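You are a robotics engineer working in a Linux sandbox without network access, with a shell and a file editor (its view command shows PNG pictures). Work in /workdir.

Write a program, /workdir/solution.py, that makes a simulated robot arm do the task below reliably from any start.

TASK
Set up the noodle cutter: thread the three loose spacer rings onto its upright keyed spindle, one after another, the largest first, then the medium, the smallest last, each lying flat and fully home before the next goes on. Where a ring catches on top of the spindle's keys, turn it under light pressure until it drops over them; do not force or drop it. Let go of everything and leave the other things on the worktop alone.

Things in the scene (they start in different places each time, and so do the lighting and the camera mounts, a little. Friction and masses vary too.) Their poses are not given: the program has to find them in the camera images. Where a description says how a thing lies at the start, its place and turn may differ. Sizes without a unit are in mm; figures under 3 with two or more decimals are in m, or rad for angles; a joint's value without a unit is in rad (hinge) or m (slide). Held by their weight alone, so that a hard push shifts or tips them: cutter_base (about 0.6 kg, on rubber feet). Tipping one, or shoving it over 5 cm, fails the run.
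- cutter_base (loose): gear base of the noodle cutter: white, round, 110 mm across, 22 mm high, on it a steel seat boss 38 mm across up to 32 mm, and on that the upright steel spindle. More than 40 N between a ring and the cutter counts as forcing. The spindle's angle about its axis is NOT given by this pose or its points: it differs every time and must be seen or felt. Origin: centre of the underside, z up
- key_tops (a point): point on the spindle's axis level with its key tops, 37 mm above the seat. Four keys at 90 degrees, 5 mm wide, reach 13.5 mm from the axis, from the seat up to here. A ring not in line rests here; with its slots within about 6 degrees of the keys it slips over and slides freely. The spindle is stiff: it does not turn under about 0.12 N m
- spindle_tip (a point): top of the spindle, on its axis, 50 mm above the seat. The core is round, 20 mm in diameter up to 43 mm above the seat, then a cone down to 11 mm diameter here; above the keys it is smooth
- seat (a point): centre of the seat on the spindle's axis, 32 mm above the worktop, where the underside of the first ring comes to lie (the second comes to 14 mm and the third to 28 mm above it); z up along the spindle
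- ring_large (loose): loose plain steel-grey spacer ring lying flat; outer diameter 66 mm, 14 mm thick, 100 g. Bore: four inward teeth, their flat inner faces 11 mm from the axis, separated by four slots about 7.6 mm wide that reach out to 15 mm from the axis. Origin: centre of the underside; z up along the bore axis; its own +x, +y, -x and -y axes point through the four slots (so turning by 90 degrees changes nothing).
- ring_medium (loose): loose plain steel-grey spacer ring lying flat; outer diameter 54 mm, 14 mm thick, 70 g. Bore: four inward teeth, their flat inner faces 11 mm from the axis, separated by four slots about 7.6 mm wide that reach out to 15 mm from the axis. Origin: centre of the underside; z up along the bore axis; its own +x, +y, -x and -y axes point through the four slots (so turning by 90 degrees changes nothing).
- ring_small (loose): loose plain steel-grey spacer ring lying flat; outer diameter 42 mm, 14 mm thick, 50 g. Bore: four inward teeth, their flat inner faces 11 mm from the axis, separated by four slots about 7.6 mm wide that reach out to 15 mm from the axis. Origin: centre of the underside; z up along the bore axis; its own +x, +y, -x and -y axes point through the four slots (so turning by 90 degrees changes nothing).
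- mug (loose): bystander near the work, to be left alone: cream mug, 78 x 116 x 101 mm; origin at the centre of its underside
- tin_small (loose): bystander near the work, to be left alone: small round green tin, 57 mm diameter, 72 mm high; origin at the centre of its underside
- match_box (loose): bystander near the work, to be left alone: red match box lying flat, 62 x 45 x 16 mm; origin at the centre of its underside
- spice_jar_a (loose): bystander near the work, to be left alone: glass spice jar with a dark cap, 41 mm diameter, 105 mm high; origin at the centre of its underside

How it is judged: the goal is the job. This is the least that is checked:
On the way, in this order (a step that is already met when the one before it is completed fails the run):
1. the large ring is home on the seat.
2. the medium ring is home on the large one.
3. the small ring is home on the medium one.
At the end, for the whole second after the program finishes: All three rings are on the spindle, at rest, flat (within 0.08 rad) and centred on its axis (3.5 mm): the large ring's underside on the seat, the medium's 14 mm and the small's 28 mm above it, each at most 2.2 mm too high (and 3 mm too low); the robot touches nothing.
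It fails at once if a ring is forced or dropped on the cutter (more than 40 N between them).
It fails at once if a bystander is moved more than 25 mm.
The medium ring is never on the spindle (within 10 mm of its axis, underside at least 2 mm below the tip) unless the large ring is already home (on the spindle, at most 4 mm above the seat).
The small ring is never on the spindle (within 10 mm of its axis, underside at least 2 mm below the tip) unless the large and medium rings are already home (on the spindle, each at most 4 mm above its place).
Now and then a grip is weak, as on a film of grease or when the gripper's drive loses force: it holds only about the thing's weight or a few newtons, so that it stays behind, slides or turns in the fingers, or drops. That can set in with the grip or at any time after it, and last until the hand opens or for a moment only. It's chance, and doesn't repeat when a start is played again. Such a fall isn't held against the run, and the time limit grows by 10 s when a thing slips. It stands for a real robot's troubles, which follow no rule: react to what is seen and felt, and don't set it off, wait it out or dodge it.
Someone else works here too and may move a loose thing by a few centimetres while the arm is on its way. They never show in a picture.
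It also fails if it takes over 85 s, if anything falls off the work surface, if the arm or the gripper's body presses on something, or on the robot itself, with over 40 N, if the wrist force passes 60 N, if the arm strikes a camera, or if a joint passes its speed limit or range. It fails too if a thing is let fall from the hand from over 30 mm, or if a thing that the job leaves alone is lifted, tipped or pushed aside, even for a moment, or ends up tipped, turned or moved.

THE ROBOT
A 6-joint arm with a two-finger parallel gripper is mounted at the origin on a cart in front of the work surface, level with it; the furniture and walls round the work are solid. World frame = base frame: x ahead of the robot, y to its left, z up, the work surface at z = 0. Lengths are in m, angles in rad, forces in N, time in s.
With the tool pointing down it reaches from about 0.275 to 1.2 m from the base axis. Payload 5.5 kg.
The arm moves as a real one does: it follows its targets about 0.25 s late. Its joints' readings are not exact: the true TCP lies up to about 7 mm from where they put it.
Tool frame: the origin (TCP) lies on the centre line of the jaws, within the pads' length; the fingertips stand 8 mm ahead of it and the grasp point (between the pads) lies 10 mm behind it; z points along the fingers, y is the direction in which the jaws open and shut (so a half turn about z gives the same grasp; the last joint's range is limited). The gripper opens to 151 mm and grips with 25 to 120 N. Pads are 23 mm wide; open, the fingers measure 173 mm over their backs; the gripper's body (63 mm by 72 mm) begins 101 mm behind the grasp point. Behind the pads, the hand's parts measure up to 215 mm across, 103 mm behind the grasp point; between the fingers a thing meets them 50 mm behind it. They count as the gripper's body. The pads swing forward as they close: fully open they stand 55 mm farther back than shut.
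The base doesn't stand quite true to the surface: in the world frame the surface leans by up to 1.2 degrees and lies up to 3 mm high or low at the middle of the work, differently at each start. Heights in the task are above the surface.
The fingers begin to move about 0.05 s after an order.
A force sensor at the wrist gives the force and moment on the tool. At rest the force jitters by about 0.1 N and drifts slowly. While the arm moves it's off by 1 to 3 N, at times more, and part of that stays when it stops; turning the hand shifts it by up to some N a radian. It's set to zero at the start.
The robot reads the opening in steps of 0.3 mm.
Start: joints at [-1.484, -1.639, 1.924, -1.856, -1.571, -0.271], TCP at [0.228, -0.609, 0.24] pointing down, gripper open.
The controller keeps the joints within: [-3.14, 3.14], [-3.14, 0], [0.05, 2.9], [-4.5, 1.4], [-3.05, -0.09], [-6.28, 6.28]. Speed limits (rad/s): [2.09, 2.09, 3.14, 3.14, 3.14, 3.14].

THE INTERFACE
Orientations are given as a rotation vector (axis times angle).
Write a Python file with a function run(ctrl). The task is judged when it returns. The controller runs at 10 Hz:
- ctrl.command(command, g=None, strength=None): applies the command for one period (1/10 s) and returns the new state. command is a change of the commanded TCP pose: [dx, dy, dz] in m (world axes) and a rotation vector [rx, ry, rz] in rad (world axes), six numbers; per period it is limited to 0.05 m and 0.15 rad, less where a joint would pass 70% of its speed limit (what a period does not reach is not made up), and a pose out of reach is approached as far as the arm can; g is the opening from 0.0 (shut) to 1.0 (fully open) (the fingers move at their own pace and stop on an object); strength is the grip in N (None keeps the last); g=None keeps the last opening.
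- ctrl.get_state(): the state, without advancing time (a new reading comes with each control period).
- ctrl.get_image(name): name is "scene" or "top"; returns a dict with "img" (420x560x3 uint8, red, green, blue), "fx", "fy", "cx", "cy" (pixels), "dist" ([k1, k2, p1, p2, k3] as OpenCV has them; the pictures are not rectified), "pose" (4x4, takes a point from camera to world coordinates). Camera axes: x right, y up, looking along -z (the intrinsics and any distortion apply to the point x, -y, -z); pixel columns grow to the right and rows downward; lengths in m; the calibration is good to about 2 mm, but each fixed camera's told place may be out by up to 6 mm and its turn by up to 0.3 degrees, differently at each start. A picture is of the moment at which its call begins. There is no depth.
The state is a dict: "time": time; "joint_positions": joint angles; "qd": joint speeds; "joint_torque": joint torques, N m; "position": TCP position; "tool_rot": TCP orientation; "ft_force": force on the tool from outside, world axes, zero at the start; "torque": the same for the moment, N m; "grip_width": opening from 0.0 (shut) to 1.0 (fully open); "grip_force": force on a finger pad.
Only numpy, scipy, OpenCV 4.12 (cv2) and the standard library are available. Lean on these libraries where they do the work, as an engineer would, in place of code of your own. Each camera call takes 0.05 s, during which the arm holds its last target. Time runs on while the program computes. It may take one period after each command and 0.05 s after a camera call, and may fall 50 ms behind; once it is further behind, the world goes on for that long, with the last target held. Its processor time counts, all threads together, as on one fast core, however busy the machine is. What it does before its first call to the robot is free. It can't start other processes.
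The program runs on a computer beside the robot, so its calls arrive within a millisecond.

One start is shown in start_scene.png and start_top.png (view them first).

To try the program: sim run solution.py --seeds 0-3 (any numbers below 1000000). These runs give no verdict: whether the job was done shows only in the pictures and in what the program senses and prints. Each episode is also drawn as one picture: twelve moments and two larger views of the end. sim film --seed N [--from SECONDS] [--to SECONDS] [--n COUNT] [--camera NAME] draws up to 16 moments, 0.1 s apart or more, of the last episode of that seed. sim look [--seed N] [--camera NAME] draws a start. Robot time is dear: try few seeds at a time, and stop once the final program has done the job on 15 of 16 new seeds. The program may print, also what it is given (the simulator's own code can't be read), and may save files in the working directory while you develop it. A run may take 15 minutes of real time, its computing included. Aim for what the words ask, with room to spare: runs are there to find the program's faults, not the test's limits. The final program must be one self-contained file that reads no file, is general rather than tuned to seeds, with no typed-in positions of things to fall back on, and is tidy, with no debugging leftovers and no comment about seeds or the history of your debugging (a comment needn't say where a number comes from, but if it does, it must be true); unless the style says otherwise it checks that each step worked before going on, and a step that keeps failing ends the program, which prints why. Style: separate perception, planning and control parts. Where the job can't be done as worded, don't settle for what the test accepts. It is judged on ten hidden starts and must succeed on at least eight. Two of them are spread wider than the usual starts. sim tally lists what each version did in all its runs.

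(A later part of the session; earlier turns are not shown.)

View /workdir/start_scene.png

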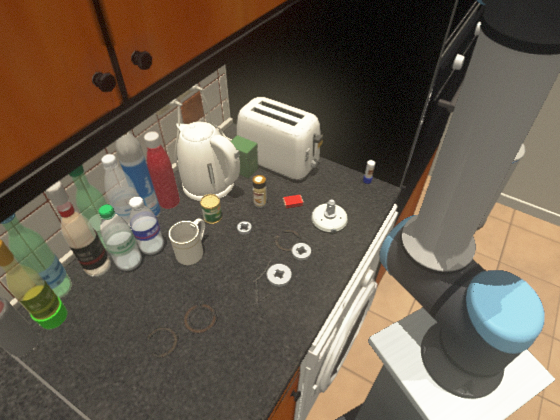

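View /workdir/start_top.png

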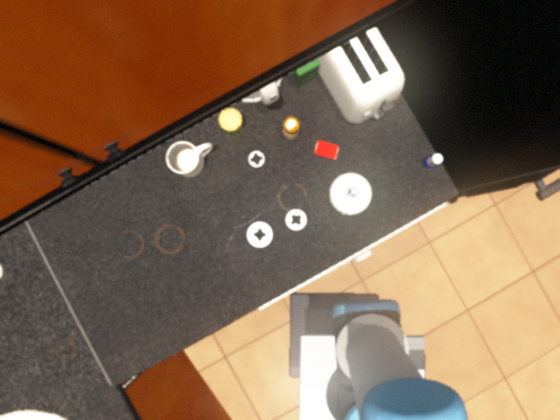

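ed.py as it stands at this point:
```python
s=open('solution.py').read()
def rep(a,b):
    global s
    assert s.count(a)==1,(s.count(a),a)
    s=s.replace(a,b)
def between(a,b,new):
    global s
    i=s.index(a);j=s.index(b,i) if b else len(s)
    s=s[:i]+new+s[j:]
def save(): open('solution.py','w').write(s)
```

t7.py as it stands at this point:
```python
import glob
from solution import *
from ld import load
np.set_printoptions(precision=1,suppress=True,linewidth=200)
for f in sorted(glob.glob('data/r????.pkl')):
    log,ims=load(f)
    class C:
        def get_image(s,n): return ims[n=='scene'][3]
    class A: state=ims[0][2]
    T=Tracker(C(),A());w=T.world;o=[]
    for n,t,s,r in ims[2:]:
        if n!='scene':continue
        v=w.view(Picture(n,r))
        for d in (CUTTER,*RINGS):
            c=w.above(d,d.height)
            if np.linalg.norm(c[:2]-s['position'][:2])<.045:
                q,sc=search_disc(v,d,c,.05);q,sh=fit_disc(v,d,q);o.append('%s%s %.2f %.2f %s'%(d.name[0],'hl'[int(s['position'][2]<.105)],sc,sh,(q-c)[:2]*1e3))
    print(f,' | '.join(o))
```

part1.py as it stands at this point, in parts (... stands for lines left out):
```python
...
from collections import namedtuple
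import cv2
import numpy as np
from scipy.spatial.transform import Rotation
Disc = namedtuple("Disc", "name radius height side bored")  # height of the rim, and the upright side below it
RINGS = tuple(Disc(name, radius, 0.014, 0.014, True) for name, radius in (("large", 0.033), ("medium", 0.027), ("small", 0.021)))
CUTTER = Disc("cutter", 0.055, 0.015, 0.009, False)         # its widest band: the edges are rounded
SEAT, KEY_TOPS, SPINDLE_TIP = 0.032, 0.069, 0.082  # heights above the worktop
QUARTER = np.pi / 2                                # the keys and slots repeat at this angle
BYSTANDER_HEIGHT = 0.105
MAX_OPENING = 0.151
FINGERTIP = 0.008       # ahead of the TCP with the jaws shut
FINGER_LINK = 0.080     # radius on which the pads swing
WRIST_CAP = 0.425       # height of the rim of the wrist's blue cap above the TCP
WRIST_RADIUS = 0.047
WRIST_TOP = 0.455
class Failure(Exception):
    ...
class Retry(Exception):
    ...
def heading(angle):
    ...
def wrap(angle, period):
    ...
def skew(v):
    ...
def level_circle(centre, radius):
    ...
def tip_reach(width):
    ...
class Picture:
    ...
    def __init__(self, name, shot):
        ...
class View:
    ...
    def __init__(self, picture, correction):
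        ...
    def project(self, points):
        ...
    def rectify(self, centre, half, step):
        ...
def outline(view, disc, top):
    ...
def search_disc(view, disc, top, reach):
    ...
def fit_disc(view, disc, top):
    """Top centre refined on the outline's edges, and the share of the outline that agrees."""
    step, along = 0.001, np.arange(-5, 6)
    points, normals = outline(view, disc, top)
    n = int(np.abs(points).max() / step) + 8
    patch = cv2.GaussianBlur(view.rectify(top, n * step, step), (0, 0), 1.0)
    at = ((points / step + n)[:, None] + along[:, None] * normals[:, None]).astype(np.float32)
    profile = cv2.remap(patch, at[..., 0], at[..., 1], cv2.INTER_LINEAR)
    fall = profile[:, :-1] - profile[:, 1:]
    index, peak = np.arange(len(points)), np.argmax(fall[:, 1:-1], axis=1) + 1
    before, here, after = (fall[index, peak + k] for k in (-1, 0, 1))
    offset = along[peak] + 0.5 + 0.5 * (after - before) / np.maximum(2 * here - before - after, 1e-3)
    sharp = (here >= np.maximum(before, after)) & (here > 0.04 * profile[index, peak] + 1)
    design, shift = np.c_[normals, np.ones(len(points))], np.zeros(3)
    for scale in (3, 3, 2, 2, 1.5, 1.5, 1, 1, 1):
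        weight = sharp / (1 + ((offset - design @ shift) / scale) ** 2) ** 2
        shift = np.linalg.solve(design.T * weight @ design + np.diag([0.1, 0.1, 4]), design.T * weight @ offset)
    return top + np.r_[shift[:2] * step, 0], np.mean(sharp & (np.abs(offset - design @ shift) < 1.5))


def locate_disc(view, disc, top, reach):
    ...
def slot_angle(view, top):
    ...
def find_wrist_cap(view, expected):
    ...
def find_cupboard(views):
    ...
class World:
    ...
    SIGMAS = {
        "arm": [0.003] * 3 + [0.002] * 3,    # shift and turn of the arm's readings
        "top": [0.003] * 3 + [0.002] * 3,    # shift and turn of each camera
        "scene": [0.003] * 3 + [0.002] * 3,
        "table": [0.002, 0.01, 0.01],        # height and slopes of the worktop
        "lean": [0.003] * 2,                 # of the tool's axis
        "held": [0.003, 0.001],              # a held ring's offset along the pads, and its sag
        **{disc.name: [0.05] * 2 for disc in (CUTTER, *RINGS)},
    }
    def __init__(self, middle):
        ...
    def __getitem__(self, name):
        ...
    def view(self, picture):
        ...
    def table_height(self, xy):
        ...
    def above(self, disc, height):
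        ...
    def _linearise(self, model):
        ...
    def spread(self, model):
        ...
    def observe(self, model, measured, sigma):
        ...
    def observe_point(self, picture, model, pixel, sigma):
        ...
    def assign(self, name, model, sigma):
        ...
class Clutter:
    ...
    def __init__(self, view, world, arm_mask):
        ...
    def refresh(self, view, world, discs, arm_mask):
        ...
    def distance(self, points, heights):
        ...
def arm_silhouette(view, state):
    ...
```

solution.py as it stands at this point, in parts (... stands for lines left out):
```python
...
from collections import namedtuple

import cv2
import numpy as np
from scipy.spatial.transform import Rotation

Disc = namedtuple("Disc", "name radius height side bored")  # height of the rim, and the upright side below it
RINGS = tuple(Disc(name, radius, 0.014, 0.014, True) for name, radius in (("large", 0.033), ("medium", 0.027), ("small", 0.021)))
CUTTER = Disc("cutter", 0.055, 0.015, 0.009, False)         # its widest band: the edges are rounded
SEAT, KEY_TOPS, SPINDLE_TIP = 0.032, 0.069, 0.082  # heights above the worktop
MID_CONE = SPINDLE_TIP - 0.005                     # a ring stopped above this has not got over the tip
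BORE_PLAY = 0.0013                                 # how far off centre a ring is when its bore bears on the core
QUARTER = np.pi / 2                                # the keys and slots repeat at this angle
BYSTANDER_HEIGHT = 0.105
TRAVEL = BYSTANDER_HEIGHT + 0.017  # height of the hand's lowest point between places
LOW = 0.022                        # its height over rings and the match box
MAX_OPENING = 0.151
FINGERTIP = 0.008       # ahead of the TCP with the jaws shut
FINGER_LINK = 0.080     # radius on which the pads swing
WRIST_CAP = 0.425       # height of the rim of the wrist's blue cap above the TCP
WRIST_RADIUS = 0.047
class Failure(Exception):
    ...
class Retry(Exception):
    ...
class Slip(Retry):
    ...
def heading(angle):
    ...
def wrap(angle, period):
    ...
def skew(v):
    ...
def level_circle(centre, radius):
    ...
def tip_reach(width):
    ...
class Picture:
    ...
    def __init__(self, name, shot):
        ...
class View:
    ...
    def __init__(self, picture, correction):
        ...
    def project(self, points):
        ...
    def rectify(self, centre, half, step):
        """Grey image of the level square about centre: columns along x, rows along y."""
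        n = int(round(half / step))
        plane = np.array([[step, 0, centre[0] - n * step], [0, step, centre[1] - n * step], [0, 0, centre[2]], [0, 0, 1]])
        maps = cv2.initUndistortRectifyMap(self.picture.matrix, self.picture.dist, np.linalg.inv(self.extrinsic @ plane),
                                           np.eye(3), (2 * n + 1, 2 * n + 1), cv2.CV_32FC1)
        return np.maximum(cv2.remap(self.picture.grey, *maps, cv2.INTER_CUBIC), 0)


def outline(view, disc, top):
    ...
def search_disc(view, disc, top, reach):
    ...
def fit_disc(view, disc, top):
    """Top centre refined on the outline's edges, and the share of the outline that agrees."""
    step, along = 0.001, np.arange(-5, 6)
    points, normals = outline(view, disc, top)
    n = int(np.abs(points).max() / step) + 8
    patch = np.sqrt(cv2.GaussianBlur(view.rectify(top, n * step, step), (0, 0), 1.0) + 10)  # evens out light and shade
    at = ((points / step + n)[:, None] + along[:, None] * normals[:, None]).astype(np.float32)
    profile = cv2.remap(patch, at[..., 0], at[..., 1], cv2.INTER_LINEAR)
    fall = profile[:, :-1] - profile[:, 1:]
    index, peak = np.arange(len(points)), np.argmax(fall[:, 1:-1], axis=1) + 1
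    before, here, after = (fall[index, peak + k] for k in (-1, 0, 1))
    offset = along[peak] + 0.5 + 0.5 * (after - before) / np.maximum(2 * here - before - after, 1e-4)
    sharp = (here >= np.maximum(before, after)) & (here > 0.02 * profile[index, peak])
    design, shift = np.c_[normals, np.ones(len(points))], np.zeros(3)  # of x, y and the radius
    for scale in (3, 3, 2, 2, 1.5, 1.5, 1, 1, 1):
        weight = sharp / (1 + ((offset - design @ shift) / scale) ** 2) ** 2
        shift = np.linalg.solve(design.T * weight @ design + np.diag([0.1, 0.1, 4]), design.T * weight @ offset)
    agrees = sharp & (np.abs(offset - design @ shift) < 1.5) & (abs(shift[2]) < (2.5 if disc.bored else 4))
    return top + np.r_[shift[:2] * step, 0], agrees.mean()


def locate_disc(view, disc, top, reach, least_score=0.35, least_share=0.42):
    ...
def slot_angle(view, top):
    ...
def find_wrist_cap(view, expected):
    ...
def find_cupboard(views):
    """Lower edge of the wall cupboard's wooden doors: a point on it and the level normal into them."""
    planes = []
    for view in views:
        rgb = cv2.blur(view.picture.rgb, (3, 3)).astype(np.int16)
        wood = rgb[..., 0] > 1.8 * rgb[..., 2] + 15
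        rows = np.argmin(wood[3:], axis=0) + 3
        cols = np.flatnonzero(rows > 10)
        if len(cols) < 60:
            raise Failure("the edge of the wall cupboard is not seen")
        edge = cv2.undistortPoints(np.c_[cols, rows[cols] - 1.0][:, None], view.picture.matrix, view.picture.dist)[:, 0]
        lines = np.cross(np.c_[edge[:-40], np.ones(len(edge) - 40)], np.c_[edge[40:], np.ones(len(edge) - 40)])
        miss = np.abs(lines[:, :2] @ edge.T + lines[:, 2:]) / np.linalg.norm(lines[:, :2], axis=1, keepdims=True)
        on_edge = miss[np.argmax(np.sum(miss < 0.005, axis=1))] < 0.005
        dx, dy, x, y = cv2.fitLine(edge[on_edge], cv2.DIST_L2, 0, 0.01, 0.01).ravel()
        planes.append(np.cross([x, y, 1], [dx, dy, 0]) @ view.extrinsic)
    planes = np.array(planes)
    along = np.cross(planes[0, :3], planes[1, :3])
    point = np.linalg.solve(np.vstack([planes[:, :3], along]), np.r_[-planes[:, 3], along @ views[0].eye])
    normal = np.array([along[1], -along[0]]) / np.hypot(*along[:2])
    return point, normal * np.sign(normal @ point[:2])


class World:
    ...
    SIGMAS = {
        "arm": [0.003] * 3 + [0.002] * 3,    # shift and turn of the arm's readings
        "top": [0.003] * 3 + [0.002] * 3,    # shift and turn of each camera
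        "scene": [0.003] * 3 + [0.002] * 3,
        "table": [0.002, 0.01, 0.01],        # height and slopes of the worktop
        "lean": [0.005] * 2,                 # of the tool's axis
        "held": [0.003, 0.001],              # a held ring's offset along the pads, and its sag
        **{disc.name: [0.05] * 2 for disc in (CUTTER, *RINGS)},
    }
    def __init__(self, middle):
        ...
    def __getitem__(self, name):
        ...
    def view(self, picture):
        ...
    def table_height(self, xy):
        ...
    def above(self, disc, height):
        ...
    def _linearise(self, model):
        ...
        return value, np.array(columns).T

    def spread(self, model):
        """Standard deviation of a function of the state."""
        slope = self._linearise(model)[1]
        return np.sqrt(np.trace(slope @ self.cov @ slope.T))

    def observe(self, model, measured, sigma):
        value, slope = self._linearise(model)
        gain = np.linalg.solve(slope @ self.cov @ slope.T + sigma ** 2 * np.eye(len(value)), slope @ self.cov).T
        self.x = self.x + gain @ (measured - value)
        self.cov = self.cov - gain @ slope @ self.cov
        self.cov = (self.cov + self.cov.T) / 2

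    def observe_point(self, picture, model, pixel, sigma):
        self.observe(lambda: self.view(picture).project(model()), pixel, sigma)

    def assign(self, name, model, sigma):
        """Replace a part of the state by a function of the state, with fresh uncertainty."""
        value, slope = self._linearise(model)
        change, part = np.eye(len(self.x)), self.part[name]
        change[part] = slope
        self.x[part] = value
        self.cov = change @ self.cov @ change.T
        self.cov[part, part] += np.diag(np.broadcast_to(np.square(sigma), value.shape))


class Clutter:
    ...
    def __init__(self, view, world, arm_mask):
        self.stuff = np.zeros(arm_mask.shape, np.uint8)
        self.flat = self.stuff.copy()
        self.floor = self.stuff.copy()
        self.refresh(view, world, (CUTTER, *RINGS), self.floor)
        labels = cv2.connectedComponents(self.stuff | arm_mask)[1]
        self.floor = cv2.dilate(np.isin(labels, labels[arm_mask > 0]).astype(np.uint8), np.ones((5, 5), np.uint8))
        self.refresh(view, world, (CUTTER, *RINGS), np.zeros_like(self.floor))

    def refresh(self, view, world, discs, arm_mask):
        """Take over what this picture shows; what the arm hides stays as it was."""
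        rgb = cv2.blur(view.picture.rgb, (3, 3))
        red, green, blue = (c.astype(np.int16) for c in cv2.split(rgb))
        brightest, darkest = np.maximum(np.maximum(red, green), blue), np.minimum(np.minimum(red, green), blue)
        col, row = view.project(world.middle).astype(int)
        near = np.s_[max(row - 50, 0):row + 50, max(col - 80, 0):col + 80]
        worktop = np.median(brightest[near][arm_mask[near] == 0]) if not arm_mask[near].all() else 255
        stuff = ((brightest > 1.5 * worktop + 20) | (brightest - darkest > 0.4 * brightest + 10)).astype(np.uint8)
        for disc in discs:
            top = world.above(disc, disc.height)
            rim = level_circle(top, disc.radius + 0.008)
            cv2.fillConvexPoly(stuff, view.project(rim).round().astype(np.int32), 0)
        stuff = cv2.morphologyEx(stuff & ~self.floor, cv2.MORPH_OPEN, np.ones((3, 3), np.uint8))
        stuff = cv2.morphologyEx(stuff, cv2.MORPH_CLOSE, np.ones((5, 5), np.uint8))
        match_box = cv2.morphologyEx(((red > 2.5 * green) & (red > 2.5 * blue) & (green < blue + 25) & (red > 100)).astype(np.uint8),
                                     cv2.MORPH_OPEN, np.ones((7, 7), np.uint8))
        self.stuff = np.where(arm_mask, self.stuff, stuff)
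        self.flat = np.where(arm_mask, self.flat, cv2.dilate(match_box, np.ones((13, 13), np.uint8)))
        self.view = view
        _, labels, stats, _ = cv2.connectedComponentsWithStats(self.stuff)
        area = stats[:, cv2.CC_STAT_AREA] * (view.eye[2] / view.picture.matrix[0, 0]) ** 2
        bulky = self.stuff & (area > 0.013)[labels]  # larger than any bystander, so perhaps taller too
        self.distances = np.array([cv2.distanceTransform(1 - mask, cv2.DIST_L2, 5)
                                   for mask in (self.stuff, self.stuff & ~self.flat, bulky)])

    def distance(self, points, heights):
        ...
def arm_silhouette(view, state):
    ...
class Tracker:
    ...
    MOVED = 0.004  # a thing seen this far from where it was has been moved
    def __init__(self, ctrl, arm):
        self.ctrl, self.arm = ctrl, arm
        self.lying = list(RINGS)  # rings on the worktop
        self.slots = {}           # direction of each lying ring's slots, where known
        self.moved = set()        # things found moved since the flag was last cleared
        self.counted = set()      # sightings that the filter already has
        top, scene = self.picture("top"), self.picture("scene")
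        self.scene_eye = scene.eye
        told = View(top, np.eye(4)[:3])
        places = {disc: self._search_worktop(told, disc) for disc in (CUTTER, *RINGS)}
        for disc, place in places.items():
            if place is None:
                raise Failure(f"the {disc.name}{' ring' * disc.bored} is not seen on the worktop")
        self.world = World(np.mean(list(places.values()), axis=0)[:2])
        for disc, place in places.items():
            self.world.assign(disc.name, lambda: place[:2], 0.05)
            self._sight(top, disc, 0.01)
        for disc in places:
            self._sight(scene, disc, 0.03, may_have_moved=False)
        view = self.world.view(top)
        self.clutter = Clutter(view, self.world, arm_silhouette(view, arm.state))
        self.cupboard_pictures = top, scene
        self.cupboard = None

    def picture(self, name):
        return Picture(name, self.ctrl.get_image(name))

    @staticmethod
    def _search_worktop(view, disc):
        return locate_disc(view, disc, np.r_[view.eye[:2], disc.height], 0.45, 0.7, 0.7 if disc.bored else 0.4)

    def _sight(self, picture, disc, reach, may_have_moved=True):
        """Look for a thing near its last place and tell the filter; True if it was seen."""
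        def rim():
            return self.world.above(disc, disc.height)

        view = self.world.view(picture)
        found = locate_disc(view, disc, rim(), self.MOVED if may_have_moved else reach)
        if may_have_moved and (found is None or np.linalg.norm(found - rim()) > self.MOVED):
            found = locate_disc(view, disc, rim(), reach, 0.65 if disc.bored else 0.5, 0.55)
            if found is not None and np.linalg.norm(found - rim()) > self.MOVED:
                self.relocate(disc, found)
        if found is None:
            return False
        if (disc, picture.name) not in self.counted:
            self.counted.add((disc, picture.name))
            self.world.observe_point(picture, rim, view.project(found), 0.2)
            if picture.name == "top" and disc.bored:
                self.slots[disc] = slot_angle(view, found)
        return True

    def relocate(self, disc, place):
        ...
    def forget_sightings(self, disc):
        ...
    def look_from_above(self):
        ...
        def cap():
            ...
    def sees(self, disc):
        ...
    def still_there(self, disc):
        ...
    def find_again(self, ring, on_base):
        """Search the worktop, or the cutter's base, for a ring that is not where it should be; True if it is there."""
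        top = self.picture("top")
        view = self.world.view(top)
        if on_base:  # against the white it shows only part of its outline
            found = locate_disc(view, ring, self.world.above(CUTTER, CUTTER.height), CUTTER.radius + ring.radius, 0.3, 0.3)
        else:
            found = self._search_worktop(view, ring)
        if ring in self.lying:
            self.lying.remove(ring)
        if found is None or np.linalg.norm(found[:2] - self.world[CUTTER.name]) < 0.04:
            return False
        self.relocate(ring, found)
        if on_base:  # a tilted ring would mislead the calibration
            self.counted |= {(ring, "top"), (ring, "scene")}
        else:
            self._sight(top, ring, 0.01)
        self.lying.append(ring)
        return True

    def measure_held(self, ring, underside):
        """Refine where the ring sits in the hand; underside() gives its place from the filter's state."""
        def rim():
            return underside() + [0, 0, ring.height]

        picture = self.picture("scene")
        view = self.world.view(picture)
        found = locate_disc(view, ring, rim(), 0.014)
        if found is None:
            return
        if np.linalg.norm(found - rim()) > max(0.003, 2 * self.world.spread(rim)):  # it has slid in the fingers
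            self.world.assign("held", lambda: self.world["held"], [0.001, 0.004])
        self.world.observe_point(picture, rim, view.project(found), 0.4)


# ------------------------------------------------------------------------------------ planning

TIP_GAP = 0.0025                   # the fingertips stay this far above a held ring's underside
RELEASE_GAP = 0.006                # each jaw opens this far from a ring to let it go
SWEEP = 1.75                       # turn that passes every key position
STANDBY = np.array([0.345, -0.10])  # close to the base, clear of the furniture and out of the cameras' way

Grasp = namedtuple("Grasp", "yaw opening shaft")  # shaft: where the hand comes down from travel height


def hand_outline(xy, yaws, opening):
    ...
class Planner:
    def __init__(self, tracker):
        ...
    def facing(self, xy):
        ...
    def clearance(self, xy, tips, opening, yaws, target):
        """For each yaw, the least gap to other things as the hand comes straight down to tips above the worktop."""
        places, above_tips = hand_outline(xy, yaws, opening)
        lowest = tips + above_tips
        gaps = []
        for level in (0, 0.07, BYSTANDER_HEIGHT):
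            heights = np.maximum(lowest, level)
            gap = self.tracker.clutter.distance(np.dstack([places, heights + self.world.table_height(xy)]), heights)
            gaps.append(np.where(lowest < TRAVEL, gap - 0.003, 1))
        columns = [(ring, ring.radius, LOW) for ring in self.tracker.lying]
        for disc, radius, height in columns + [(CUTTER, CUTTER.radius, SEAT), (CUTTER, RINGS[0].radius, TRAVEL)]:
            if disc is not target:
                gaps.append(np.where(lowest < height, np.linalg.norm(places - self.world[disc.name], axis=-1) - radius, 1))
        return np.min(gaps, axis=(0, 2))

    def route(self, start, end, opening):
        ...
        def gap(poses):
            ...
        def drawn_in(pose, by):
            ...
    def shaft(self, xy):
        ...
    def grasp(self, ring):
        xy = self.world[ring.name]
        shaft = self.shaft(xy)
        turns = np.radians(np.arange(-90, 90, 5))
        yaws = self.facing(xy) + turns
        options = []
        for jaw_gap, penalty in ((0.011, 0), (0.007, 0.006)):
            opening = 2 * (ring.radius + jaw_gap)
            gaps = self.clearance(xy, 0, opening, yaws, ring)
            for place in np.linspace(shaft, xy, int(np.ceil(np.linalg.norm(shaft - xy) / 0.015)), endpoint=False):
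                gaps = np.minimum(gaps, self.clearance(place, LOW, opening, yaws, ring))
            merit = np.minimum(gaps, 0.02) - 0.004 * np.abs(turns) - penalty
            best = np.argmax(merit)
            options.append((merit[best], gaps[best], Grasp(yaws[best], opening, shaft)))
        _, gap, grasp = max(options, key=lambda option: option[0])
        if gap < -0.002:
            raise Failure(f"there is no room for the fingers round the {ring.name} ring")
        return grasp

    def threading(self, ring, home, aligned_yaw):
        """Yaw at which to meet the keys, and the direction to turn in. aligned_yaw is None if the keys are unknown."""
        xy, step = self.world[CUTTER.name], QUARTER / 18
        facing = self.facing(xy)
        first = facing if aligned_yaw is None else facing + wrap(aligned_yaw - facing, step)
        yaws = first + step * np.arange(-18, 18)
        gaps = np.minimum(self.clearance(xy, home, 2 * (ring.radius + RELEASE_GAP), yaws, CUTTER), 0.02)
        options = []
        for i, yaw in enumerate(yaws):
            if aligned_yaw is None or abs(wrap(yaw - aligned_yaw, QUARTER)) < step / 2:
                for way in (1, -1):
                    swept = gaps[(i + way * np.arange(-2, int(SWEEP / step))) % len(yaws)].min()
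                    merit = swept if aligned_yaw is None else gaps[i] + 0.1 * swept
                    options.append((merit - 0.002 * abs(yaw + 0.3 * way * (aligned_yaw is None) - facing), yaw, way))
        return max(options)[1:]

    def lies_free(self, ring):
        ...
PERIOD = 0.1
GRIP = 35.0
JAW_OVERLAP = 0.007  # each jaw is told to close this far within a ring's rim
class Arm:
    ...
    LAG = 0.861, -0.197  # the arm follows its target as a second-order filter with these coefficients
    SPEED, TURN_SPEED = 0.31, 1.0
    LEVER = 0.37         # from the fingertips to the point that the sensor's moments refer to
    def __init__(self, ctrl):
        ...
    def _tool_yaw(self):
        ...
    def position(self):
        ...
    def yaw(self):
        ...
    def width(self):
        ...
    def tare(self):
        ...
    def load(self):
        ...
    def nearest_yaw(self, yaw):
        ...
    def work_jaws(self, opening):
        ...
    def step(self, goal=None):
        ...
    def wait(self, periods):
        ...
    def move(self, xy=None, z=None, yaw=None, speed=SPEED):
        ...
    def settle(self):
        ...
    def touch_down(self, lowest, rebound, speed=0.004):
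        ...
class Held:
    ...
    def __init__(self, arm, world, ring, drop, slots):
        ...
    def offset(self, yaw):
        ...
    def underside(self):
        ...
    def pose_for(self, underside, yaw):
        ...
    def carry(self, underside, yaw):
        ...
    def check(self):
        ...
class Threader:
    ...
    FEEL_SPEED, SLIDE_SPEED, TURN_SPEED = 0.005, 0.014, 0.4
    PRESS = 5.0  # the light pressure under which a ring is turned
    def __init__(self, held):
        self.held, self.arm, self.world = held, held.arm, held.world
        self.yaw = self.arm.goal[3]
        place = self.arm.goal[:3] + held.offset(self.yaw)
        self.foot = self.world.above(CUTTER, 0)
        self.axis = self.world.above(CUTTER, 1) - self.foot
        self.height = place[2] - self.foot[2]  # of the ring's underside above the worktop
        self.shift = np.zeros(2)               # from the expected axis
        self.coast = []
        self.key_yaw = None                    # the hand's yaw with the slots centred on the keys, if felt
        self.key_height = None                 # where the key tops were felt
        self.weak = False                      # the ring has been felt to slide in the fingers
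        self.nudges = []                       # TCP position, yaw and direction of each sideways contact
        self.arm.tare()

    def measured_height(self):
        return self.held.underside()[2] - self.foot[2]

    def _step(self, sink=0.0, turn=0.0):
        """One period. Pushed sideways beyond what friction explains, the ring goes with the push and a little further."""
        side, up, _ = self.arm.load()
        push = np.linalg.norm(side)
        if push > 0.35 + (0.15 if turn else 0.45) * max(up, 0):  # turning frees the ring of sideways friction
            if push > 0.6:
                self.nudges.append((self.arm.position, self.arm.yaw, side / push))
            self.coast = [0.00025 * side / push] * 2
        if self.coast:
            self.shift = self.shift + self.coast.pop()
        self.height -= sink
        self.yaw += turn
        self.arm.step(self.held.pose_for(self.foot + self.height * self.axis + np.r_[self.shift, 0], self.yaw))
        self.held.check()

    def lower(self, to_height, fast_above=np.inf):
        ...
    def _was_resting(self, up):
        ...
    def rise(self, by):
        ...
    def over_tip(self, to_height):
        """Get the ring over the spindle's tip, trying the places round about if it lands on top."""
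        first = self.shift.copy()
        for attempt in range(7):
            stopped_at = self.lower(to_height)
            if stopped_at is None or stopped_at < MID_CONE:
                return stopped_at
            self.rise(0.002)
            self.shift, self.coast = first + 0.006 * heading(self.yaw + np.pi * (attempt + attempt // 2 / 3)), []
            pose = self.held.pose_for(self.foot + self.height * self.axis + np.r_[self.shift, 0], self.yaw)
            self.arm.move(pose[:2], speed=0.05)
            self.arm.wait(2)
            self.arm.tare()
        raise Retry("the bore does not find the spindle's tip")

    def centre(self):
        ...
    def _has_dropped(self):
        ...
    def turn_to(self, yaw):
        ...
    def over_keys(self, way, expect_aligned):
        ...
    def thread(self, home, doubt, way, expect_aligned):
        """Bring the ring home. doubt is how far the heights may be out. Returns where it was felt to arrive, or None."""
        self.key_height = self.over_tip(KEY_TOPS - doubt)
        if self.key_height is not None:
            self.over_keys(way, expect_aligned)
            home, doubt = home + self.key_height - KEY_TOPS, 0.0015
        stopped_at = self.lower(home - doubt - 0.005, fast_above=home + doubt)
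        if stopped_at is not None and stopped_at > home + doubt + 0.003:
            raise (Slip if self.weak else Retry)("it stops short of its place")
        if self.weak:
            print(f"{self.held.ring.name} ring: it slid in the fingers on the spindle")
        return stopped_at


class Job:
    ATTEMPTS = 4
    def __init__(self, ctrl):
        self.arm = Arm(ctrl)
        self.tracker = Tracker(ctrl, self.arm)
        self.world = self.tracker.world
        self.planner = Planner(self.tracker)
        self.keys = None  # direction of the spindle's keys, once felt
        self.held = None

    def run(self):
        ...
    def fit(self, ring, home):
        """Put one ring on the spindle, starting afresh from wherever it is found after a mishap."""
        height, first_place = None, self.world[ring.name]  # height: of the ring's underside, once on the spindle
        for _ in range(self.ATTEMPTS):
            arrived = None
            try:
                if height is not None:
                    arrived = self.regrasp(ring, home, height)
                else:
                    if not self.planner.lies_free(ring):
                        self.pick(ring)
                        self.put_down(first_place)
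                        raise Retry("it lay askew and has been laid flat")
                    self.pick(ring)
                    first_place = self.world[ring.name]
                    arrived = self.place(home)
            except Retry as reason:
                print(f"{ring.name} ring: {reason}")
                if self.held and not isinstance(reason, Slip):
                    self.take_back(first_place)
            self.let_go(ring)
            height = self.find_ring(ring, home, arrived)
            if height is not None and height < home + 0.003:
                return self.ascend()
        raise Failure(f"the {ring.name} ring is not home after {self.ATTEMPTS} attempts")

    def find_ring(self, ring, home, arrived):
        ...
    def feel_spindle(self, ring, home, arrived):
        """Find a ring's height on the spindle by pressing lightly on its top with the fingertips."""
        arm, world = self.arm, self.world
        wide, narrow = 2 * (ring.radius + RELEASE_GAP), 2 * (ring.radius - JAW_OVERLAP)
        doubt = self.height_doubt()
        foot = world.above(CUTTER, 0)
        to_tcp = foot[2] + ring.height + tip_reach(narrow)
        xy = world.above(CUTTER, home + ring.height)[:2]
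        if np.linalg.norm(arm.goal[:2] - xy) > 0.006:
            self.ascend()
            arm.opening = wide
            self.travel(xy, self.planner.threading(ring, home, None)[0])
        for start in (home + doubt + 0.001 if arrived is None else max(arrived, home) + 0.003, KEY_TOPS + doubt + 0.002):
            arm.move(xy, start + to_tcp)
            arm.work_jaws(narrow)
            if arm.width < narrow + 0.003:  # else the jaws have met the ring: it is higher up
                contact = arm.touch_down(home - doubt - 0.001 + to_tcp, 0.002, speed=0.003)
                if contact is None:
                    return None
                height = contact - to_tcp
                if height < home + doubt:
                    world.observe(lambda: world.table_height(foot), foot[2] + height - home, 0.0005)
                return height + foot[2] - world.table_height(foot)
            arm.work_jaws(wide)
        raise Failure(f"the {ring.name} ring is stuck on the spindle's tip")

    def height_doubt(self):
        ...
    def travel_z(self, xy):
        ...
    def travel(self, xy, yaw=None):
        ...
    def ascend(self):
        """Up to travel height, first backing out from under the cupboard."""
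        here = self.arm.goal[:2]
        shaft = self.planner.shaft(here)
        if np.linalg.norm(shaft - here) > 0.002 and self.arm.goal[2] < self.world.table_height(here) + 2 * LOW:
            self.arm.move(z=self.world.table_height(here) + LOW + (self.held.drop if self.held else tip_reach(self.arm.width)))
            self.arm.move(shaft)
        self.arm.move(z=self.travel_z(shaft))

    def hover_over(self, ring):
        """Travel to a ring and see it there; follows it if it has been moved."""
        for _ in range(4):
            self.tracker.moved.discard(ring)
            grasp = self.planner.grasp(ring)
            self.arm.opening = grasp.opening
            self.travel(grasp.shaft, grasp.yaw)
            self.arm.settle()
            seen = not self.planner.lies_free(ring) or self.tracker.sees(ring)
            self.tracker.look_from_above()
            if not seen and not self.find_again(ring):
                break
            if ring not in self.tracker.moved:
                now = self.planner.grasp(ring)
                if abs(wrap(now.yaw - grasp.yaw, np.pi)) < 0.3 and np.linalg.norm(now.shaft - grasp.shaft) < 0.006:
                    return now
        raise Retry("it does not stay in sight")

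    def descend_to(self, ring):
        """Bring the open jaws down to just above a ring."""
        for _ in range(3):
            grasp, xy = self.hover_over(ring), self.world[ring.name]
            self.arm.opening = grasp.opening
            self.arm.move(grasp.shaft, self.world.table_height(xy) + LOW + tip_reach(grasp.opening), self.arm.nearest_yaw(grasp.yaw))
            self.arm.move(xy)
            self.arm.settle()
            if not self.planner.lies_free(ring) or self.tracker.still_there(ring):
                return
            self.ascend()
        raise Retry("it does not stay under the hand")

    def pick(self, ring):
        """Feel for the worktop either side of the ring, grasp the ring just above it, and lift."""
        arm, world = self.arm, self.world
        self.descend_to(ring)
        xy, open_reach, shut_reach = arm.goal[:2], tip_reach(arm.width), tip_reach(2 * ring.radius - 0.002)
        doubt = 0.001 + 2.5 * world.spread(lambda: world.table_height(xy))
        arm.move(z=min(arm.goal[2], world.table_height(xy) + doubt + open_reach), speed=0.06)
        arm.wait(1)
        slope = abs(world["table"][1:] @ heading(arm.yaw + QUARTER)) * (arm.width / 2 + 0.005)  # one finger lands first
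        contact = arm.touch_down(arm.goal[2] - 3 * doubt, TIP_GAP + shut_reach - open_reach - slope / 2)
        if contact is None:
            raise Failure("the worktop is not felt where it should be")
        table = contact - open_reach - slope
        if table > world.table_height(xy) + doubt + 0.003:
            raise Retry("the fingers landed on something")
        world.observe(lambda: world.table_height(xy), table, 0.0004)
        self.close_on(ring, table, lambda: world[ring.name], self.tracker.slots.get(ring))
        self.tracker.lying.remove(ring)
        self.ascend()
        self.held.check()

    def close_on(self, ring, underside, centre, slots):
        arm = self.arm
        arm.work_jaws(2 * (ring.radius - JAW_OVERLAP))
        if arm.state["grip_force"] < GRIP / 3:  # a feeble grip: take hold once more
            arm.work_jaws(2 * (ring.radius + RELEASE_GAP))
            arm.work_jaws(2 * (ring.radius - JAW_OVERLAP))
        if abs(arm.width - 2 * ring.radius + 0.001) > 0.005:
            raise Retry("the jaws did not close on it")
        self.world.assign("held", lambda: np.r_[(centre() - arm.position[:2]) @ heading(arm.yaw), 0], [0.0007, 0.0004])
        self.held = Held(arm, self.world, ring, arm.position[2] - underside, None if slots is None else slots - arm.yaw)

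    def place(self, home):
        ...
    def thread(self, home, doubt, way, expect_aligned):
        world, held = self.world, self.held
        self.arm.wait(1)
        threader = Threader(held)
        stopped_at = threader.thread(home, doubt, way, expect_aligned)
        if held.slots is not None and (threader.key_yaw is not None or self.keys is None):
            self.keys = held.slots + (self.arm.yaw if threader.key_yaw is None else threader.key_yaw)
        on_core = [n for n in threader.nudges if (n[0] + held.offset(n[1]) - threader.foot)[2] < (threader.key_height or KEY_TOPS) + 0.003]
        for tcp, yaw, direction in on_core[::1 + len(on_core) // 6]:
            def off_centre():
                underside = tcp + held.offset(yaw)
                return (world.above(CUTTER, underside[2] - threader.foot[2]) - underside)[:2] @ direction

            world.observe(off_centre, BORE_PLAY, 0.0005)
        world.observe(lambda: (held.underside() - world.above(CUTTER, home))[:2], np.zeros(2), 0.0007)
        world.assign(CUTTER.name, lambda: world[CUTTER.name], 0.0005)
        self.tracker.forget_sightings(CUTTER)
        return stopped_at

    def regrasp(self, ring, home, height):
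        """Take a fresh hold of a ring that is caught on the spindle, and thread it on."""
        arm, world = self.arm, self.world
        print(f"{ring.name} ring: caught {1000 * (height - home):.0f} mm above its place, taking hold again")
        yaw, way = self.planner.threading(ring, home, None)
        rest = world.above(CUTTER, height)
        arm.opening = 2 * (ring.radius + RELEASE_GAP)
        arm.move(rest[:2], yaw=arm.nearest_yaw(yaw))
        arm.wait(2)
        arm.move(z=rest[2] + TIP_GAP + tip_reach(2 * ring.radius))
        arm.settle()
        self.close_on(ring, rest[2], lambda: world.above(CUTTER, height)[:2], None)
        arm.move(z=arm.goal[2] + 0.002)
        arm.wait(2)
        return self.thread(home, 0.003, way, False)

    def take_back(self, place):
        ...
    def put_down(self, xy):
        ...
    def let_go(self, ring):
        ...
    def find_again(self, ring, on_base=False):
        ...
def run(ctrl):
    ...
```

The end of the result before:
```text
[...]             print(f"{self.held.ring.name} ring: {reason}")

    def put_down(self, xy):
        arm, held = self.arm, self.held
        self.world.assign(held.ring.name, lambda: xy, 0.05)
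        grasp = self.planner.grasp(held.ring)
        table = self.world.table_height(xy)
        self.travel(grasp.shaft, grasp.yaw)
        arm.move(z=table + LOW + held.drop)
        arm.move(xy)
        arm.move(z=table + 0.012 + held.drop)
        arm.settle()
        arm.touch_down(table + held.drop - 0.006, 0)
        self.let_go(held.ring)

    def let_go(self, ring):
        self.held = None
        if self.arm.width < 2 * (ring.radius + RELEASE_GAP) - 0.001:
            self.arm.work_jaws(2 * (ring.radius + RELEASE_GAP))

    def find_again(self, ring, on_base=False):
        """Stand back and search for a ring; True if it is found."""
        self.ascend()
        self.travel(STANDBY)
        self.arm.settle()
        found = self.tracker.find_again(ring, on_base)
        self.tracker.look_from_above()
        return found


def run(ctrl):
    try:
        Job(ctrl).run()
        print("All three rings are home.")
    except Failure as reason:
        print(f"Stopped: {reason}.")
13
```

```bash
cd /workdir; python3 - <<'E'
from ed import *
# gate
between("    def observe(self","    def assign",'''    def observe(self, model, measured, sigma, gate=np.inf):
        """Take in a measurement of model(), unless it lies more than gate standard deviations off."""
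        value, slope = self._linearise(model)
        surprise = measured - value
        weight = np.linalg.inv(slope @ self.cov @ slope.T + sigma ** 2 * np.eye(len(value)))
        if surprise @ weight @ surprise > gate ** 2:
            return
        gain = self.cov @ slope.T @ weight
        self.x = self.x + gain @ surprise
        self.cov = self.cov - gain @ slope @ self.cov
        self.cov = (self.cov + self.cov.T) / 2

    def observe_point(self, picture, model, pixel, sigma):
        self.observe(lambda: self.view(picture).project(model()), pixel, sigma, gate=5)

''')
rep('''        self.stuff = np.zeros(arm_mask.shape, np.uint8)
''','''        col, row = view.project(world.middle).astype(int)
        middle = view.picture.rgb[max(row - 50, 0):row + 50, max(col - 80, 0):col + 80].max(axis=2)
        self.worktop = np.percentile(middle[middle < 170], 65)  # its brightness where it is lit
        self.stuff = np.zeros(arm_mask.shape, np.uint8)
''')
between("        red, green, blue = (c.astype","        for disc in discs:",'''        red, green, blue = (c.astype(np.int16) for c in cv2.split(rgb))
        brightest, darkest = np.maximum(np.maximum(red, green), blue), np.minimum(np.minimum(red, green), blue)
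        coloured = brightest - darkest > 0.4 * brightest + 10
        stuff = (coloured | (brightest > 1.5 * self.worktop + 15)).astype(np.uint8)
''')
between("        match_box = cv2.morph","        self.stuff = np.where",'''        pure_red = (red > 2.5 * green) & (red > 2.5 * blue) & (green < blue + 25) & (red > 100)
        match_box = cv2.morphologyEx(pure_red.astype(np.uint8), cv2.MORPH_OPEN, np.ones((7, 7), np.uint8))
''')
rep('''        self.floor = cv2.dilate(np.isin(labels, labels[arm_mask > 0]).astype(np.uint8), np.ones((5, 5), np.uint8))
''','''        round_the_arm = np.isin(labels, labels[arm_mask > 0])
        self.floor = cv2.dilate(round_the_arm.astype(np.uint8), np.ones((5, 5), np.uint8))
''')
rep('''RINGS = tuple(Disc(name, radius, 0.014, 0.014, True) for name, radius in (("large", 0.033), ("medium", 0.027), ("small", 0.021)))
CUTTER = Disc("cutter", 0.055, 0.015, 0.009, False)         # its widest band: the edges are rounded
''','''RINGS = (Disc("large ring", 0.033, 0.014, 0.014, True),
         Disc("medium ring", 0.027, 0.014, 0.014, True),
         Disc("small ring", 0.021, 0.014, 0.014, True))
CUTTER = Disc("cutter", 0.055, 0.015, 0.009, False)  # the base's widest band: its edges are rounded
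''')
rep("{disc.name}{' ring' * disc.bored}","{disc.name}")
import ed
ed.s=ed.s.replace(".name} ring",".name}")
rep('''        plane = np.array([[step, 0, centre[0] - n * step], [0, step, centre[1] - n * step], [0, 0, centre[2]], [0, 0, 1]])
        maps = cv2.initUndistortRectifyMap(self.picture.matrix, self.picture.dist, np.linalg.inv(self.extrinsic @ plane),
                                           np.eye(3), (2 * n + 1, 2 * n + 1), cv2.CV_32FC1)
''','''        x, y, z = centre - [n * step, n * step, 0]
        to_camera = self.extrinsic @ np.array([[step, 0, x], [0, step, y], [0, 0, z], [0, 0, 1]])
        maps = cv2.initUndistortRectifyMap(self.picture.matrix, self.picture.dist, np.linalg.inv(to_camera),
                                           np.eye(3), (2 * n + 1, 2 * n + 1), cv2.CV_32FC1)
''')
rep('''    patch = np.sqrt(cv2.GaussianBlur(view.rectify(top, n * step, step), (0, 0), 1.0) + 10)  # evens out light and shade
''','''    patch = cv2.GaussianBlur(view.rectify(top, n * step, step), (0, 0), 1.0)
    patch = np.sqrt(patch + 10)  # evens out light and shade
''')
between("        edge = cv2.undistortPoints","        on_edge =",'''        pixels = np.c_[cols, rows[cols] - 1.0][:, None]
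        edge = cv2.undistortPoints(pixels, view.picture.matrix, view.picture.dist)[:, 0]
        rays = np.c_[edge, np.ones(len(edge))]
        lines = np.cross(rays[:-40], rays[40:])
        miss = np.abs(lines @ rays.T) / np.linalg.norm(lines[:, :2], axis=1, keepdims=True)
''')
between("    def _sight(self","        if found is None:\n            return False",'''    def _sight(self, picture, disc, reach, calibrated=True):
        """Look for a thing within reach of its last place and tell the filter; True if it was seen."""
        def rim():
            return self.world.above(disc, disc.height)

        view = self.world.view(picture)
        found = locate_disc(view, disc, rim(), self.MOVED) if calibrated else None
        if found is None or np.linalg.norm(found - rim()) > self.MOVED:  # further afield, ask for a better match
            found = locate_disc(view, disc, rim(), reach, 0.65 if disc.bored else 0.5, 0.55)
            if calibrated and found is not None and np.linalg.norm(found - rim()) > self.MOVED:
                self.relocate(disc, found)
''')
rep("0.03, may_have_moved=False)","0.03, calibrated=False)")
rep('''            found = locate_disc(view, ring, self.world.above(CUTTER, CUTTER.height), CUTTER.radius + ring.radius, 0.3, 0.3)
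''','''            base = self.world.above(CUTTER, CUTTER.height)
            found = locate_disc(view, ring, base, CUTTER.radius + ring.radius, 0.3, 0.3)
''')
rep('''                gaps.append(np.where(lowest < height, np.linalg.norm(places - self.world[disc.name], axis=-1) - radius, 1))
''','''                gap = np.linalg.norm(places - self.world[disc.name], axis=-1) - radius
                gaps.append(np.where(lowest < height, gap, 1))
''')
rep('''"""Yaw at which to meet the keys, and the direction to turn in. aligned_yaw is None if the keys are unknown."""''','''"""Yaw at which to meet the keys, and the way to turn. aligned_yaw is None if the keys are unknown."""''')
rep('''TIP_GAP = 0.0025                   #''','''TIP_GAP = 0.0025                    #''')
rep('''RELEASE_GAP = 0.006                #''','''RELEASE_GAP = 0.006                 #''')
rep('''SWEEP = 1.75                       #''','''SWEEP = 1.75                        #''')
rep('''        """Bring the ring home. doubt is how far the heights may be out. Returns where it was felt to arrive, or None."""''','''        """Bring the ring home, with heights up to doubt out. Returns where it was felt to arrive, or None."""''')
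rep("stopped_at > home + doubt + 0.003:","stopped_at > home + self.held.ring.height - TIP_GAP:  # more than it can sag")
rep('''        self.keys = None  # direction of the spindle's keys, once felt
''','''        self.keys = None     # direction of the spindle's keys, once felt
        self.hidden = set()  # rings that the oblique camera cannot check: the top camera's word is taken
''')
rep('''                    if not self.planner.lies_free(ring):
''','''                    if not self.planner.lies_free(ring):
                        self.hidden.add(ring)
''')
rep('''        for start in (home + doubt + 0.001 if arrived is None else max(arrived, home) + 0.003, KEY_TOPS + doubt + 0.002):
''','''        just_above_home = home + doubt + 0.001 if arrived is None else max(arrived, home) + 0.003
        for start in (just_above_home, KEY_TOPS + doubt + 0.002):
''')
between("        here = self.arm.goal[:2]","        self.arm.move(z=self.travel_z(shaft))",'''        here = self.arm.goal[:2]
        shaft, low = self.planner.shaft(here), self.world.table_height(here) + LOW
        if np.linalg.norm(shaft - here) > 0.002 and self.arm.goal[2] < low + LOW:
            self.arm.move(z=low + (self.held.drop if self.held else tip_reach(self.arm.width)))
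            self.arm.move(shaft)
''')
between("            seen = not self.planner","            if ring not in self.tracker.moved:",'''            seen = ring in self.hidden or self.tracker.sees(ring)
            self.tracker.look_from_above()
            if not seen:
                if not self.find_again(ring):
                    break
                self.hidden.add(ring)
''')
between('''        for _ in range(3):
            grasp, xy''','            self.ascend()\n        raise Retry("it does not stay under','''        for looked_before in (False, True, True):
            grasp, xy = self.hover_over(ring), self.world[ring.name]
            self.arm.opening = grasp.opening
            low = self.world.table_height(xy) + LOW + tip_reach(grasp.opening)
            self.arm.move(grasp.shaft, low, self.arm.nearest_yaw(grasp.yaw))
            self.arm.move(xy)
            self.arm.settle()
            if ring in self.hidden or self.tracker.still_there(ring):
                return
            if looked_before and ring not in self.tracker.moved:  # in place from above: the fingers hide it
                return
''')
rep('''        self.tracker.lying.remove(ring)
        self.ascend()''','''        self.tracker.lying.remove(ring)
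        self.hidden.discard(ring)
        self.ascend()''')
rep('''        slope = abs(world["table"][1:] @ heading(arm.yaw + QUARTER)) * (arm.width / 2 + 0.005)  # one finger lands first
''','''        slope = abs(world["table"][1:] @ heading(arm.yaw + QUARTER)) * (arm.width / 2 + 0.005)  # one tip lands first
''')
between('''        self.world.assign("held", lambda: np.r_[(centre()''',"    def place",'''        tcp, yaw = arm.position, arm.yaw
        self.world.assign("held", lambda: np.r_[(centre() - tcp[:2]) @ heading(yaw), 0], [0.0007, 0.0004])
        self.held = Held(arm, self.world, ring, tcp[2] - underside, None if slots is None else slots - yaw)

''')
between("        world, held = self.world, self.held\n        self.arm.wait(1)","    def regrasp",'''        self.arm.wait(1)
        threader = Threader(self.held)
        arrived = threader.thread(home, doubt, way, expect_aligned)
        if self.held.slots is not None and (threader.key_yaw is not None or self.keys is None):
            self.keys = self.held.slots + (self.arm.yaw if threader.key_yaw is None else threader.key_yaw)
        self.learn_axis(threader, home)
        return arrived

    def learn_axis(self, threader, home):
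        """Tell the filter where the bore bore on the spindle and where the ring has come to lie."""
        world, held = self.world, self.held

        def off_centre(tcp, yaw):
            underside = tcp + held.offset(yaw)
            return (world.above(CUTTER, underside[2] - threader.foot[2]) - underside)[:2]

        cone_starts = threader.foot[2] + (threader.key_height or KEY_TOPS) + 0.003
        on_core = [(tcp, yaw, push) for tcp, yaw, push in threader.nudges if (tcp + held.offset(yaw))[2] < cone_starts]
        for tcp, yaw, push in on_core[::1 + len(on_core) // 6]:
            world.observe(lambda: off_centre(tcp, yaw) @ push, BORE_PLAY, 0.0005)
        world.observe(lambda: off_centre(self.arm.position, self.arm.yaw), np.zeros(2), 0.0007)
        world.assign(CUTTER.name, lambda: world[CUTTER.name], 0.0005)  # it may have been nudged
        self.tracker.forget_sightings(CUTTER)

''')
rep("self.learn_axis(threader, home)","self.learn_axis(threader)")
rep("def learn_axis(self, threader, home)","def learn_axis(self, threader)")
rep("where the bore bore on the spindle","where the bore touched the spindle")
rep('''"""One period. Pushed sideways beyond what friction explains, the ring goes with the push and a little further."""''','''"""One period. Pushed sideways by more than friction, the ring goes with the push and a little further."""''')
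rep('''            self.shift, self.coast = first + 0.006 * heading(self.yaw + np.pi * (attempt + attempt // 2 / 3)), []
            pose = self.held.pose_for(self.foot + self.height * self.axis + np.r_[self.shift, 0], self.yaw)
            self.arm.move(pose[:2], speed=0.05)
''','''            self.shift, self.coast = first + 0.006 * heading(self.yaw + np.pi * (attempt + attempt // 2 / 3)), []
            self.arm.move(self._pose()[:2], speed=0.05)
''')
rep("        self.arm.step(self.held.pose_for(self.foot + self.height * self.axis + np.r_[self.shift, 0], self.yaw))\n","        self.arm.step(self._pose())\n")
rep('''    def _step(self, sink''','''    def _pose(self):
        return self.held.pose_for(self.foot + self.height * self.axis + np.r_[self.shift, 0], self.yaw)

    def _step(self, sink''')
rep('''        self.coast = []
''','''        self.coast = []                        # sideways steps still to be made
''')
save()
E
awk 'length>120{print FILENAME": "FNR": "$0}' solution.py; sed -n '/^class Held/,/^    def over_keys/p' solution.py; python3 t8.py | tail -6; python3 t7.py >/dev/null && echo ok
```

```text
solution.py: 543:             return self.tracker.clutter.distance(np.dstack([places, halfway_up]), np.full_like(halfway_up, TRAVEL)).min()
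class Held:
    """A ring in the hand."""

    def __init__(self, arm, world, ring, drop, slots):
        self.arm, self.world, self.ring = arm, world, ring
        self.drop = drop    # from the TCP down to the ring's underside, as grasped
        self.slots = slots  # direction of its slots relative to the hand, or None
        self.width = arm.width

    def offset(self, yaw):
        along, sag = self.world["held"]
        return np.r_[along * heading(yaw), -self.drop - sag]

    def underside(self):
        return self.arm.position + self.offset(self.arm.yaw)

    def pose_for(self, underside, yaw):
        return np.r_[underside - self.offset(yaw), yaw]

    def carry(self, underside, yaw):
        pose = self.pose_for(underside, yaw)
        self.arm.move(pose[:2], pose[2], pose[3])
        self.check()

    def check(self):
        if self.arm.width < 2 * (self.ring.radius - JAW_OVERLAP) + 0.003:
            raise Slip("it slipped out of the fingers")


class Threader:
    """Lowers a held ring along the spindle, giving way to whatever pushes it sideways."""

    FEEL_SPEED, SLIDE_SPEED, TURN_SPEED = 0.005, 0.014, 0.4
    PRESS = 5.0  # the light pressure under which a ring is turned

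    def __init__(self, held):
        self.held, self.arm, self.world = held, held.arm, held.world
        self.yaw = self.arm.goal[3]
        place = self.arm.goal[:3] + held.offset(self.yaw)
        self.foot = self.world.above(CUTTER, 0)
        self.axis = self.world.above(CUTTER, 1) - self.foot
        self.height = place[2] - self.foot[2]  # of the ring's underside above the worktop
        self.shift = np.zeros(2)               # from the expected axis
        self.coast = []                        # sideways steps still to be made
        self.key_yaw = None                    # the hand's yaw with the slots centred on the keys, if felt
        self.key_height = None                 # where the key tops were felt
        self.weak = False                      # the ring has been felt to slide in the fingers
        self.nudges = []                       # TCP position, yaw and direction of each sideways contact
        self.arm.tare()

    def measured_height(self):
        return self.held.underside()[2] - self.foot[2]

    def _pose(self):
        return self.held.pose_for(self.foot + self.height * self.axis + np.r_[self.shift, 0], self.yaw)

    def _step(self, sink=0.0, turn=0.0):
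        """One period. Pushed sideways by more than friction, the ring goes with the push and a little further."""
        side, up, _ = self.arm.load()
        push = np.linalg.norm(side)
        if push > 0.35 + (0.15 if turn else 0.45) * max(up, 0):  # turning frees the ring of sideways friction
            if push > 0.6:
                self.nudges.append((self.arm.position, self.arm.yaw, side / push))
            self.coast = [0.00025 * side / push] * 2
        if self.coast:
            self.shift = self.shift + self.coast.pop()
        self.height -= sink
        self.yaw += turn
        self.arm.step(self._pose())
        self.held.check()

    def lower(self, to_height, fast_above=np.inf):
        """Sink to to_height. Returns the height at which the ring is stopped, or None if it gets there."""
        dragging = 0
        for _ in range(150):
            side, up, twist = self.arm.load()
            push = np.linalg.norm(side)
            from_below = push < 0.35 + 0.45 * up
            if up > 3 and from_below or up > 10:
                stopped_at = self.measured_height()
                self.height = stopped_at - 0.0003
                self._step()
                return stopped_at
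            dragging = dragging + 1 if up > 1 and from_below else 0
            if dragging >= 4:
                dragging = 0
                if self._was_resting(up):
                    self.weak = True
                    return self.measured_height()
            if self.height <= to_height and not dragging:
                return None
            if up < 1 and push < 1 and self.height > fast_above + 0.0005:
                sink = min(self.SLIDE_SPEED * PERIOD, self.height - fast_above)
            else:
                sink = self.FEEL_SPEED * PERIOD * np.clip(1.5 - push / 1.5, 0, 1)
            self._step(sink, 0.012 * np.sign(twist) * (abs(twist) > 0.04))
        raise Retry("it binds on the spindle")

    def _was_resting(self, up):
        """Tell a slight steady force from the sensor's drift: a real one goes when the hand backs off."""
        self._step(-0.0005)
        readings = []
        for _ in range(4):
            self._step()
            readings.append(self.arm.load()[1])
        self.arm.tare()
        return np.mean(readings[1:]) < up - 0.9

    def rise(self, by):
        target = self.height + by
        while self.height < target - 1e-6:
            self._step(-min(self.SLIDE_SPEED * PERIOD, target - self.height))

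    def over_tip(self, to_height):
        """Get the ring over the spindle's tip, trying the places round about if it lands on top."""
        first = self.shift.copy()
        for attempt in range(7):
            stopped_at = self.lower(to_height)
            if stopped_at is None or stopped_at < MID_CONE:
                return stopped_at
            self.rise(0.002)
            self.shift, self.coast = first + 0.006 * heading(self.yaw + np.pi * (attempt + attempt // 2 / 3)), []
            self.arm.move(self._pose()[:2], speed=0.05)
            self.arm.wait(2)
            self.arm.tare()
        raise Retry("the bore does not find the spindle's tip")

    def centre(self):
        """Lift off the keys and circle within the bore's play, so that the core nudges the ring to the middle."""
        self.rise(0.001)
        self.arm.wait(2)
        self.arm.tare()
        circle = [np.zeros(2), *(0.001 * heading(np.arange(17) * np.pi / 8).T), np.zeros(2)]
        for here, there in zip(circle, circle[1:]):
            self.shift = self.shift + there - here
            self._step()

    def _has_dropped(self):
        """Press on: either the ring sinks between the keys, or it is still on top of them."""
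        stopped_at = self.lower(self.height - 0.0025)
        if stopped_at is not None:
            self.key_height = stopped_at
        return stopped_at is None

    def turn_to(self, yaw):
        """Turn under light pressure towards yaw. True as soon as the ring has dropped over the keys."""
        way, forces = np.sign(yaw - self.yaw), []
        while way * (yaw - self.yaw) > 0:
            _, up, twist = self.arm.load()
            forces.append(up)
            if self.weak:  # only a key's flank gives a clear sign
                likely = -way * twist > 0.045 and len(forces) > 3
            else:
                eased = len(forces) > 3 and (up < 1.2 or up < min(max(forces[-4:]) - 3, 2.5))
                likely = eased or -way * twist > 0.1 or self.measured_height() < self.key_height - 0.001
            if likely:
                entry, forces = self.arm.yaw, []
                if self._has_dropped():
                    self.key_yaw = entry + way * 0.06
                    return True
            self._step(np.clip(2e-5 * (self.PRESS - up), -0.0002, 0.0002), way * self.TURN_SPEED * PERIOD)
        return self.weak and self._has_dropped()

    def over_keys(self, way, expect_aligned):
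looks/top_98.png [[24.0, 11.0, 0.0, -18.0, -3.0], [140.0, 11.0, 0.0, 92.0, 2.0], [69.0, 11.0, 0.0, 94.0, 7.0]]
[[ 14.  11.   0. -18.  -3.]
 [  5.  11.   0. -31.  -3.]
 [ 10.  11.   0.  -3.  -3.]] [[181.  11.   8. 157. 159.]
 [161.  11.  12. 203. 165.]
 [168.  11.  20. 177. 170.]]
ok
```

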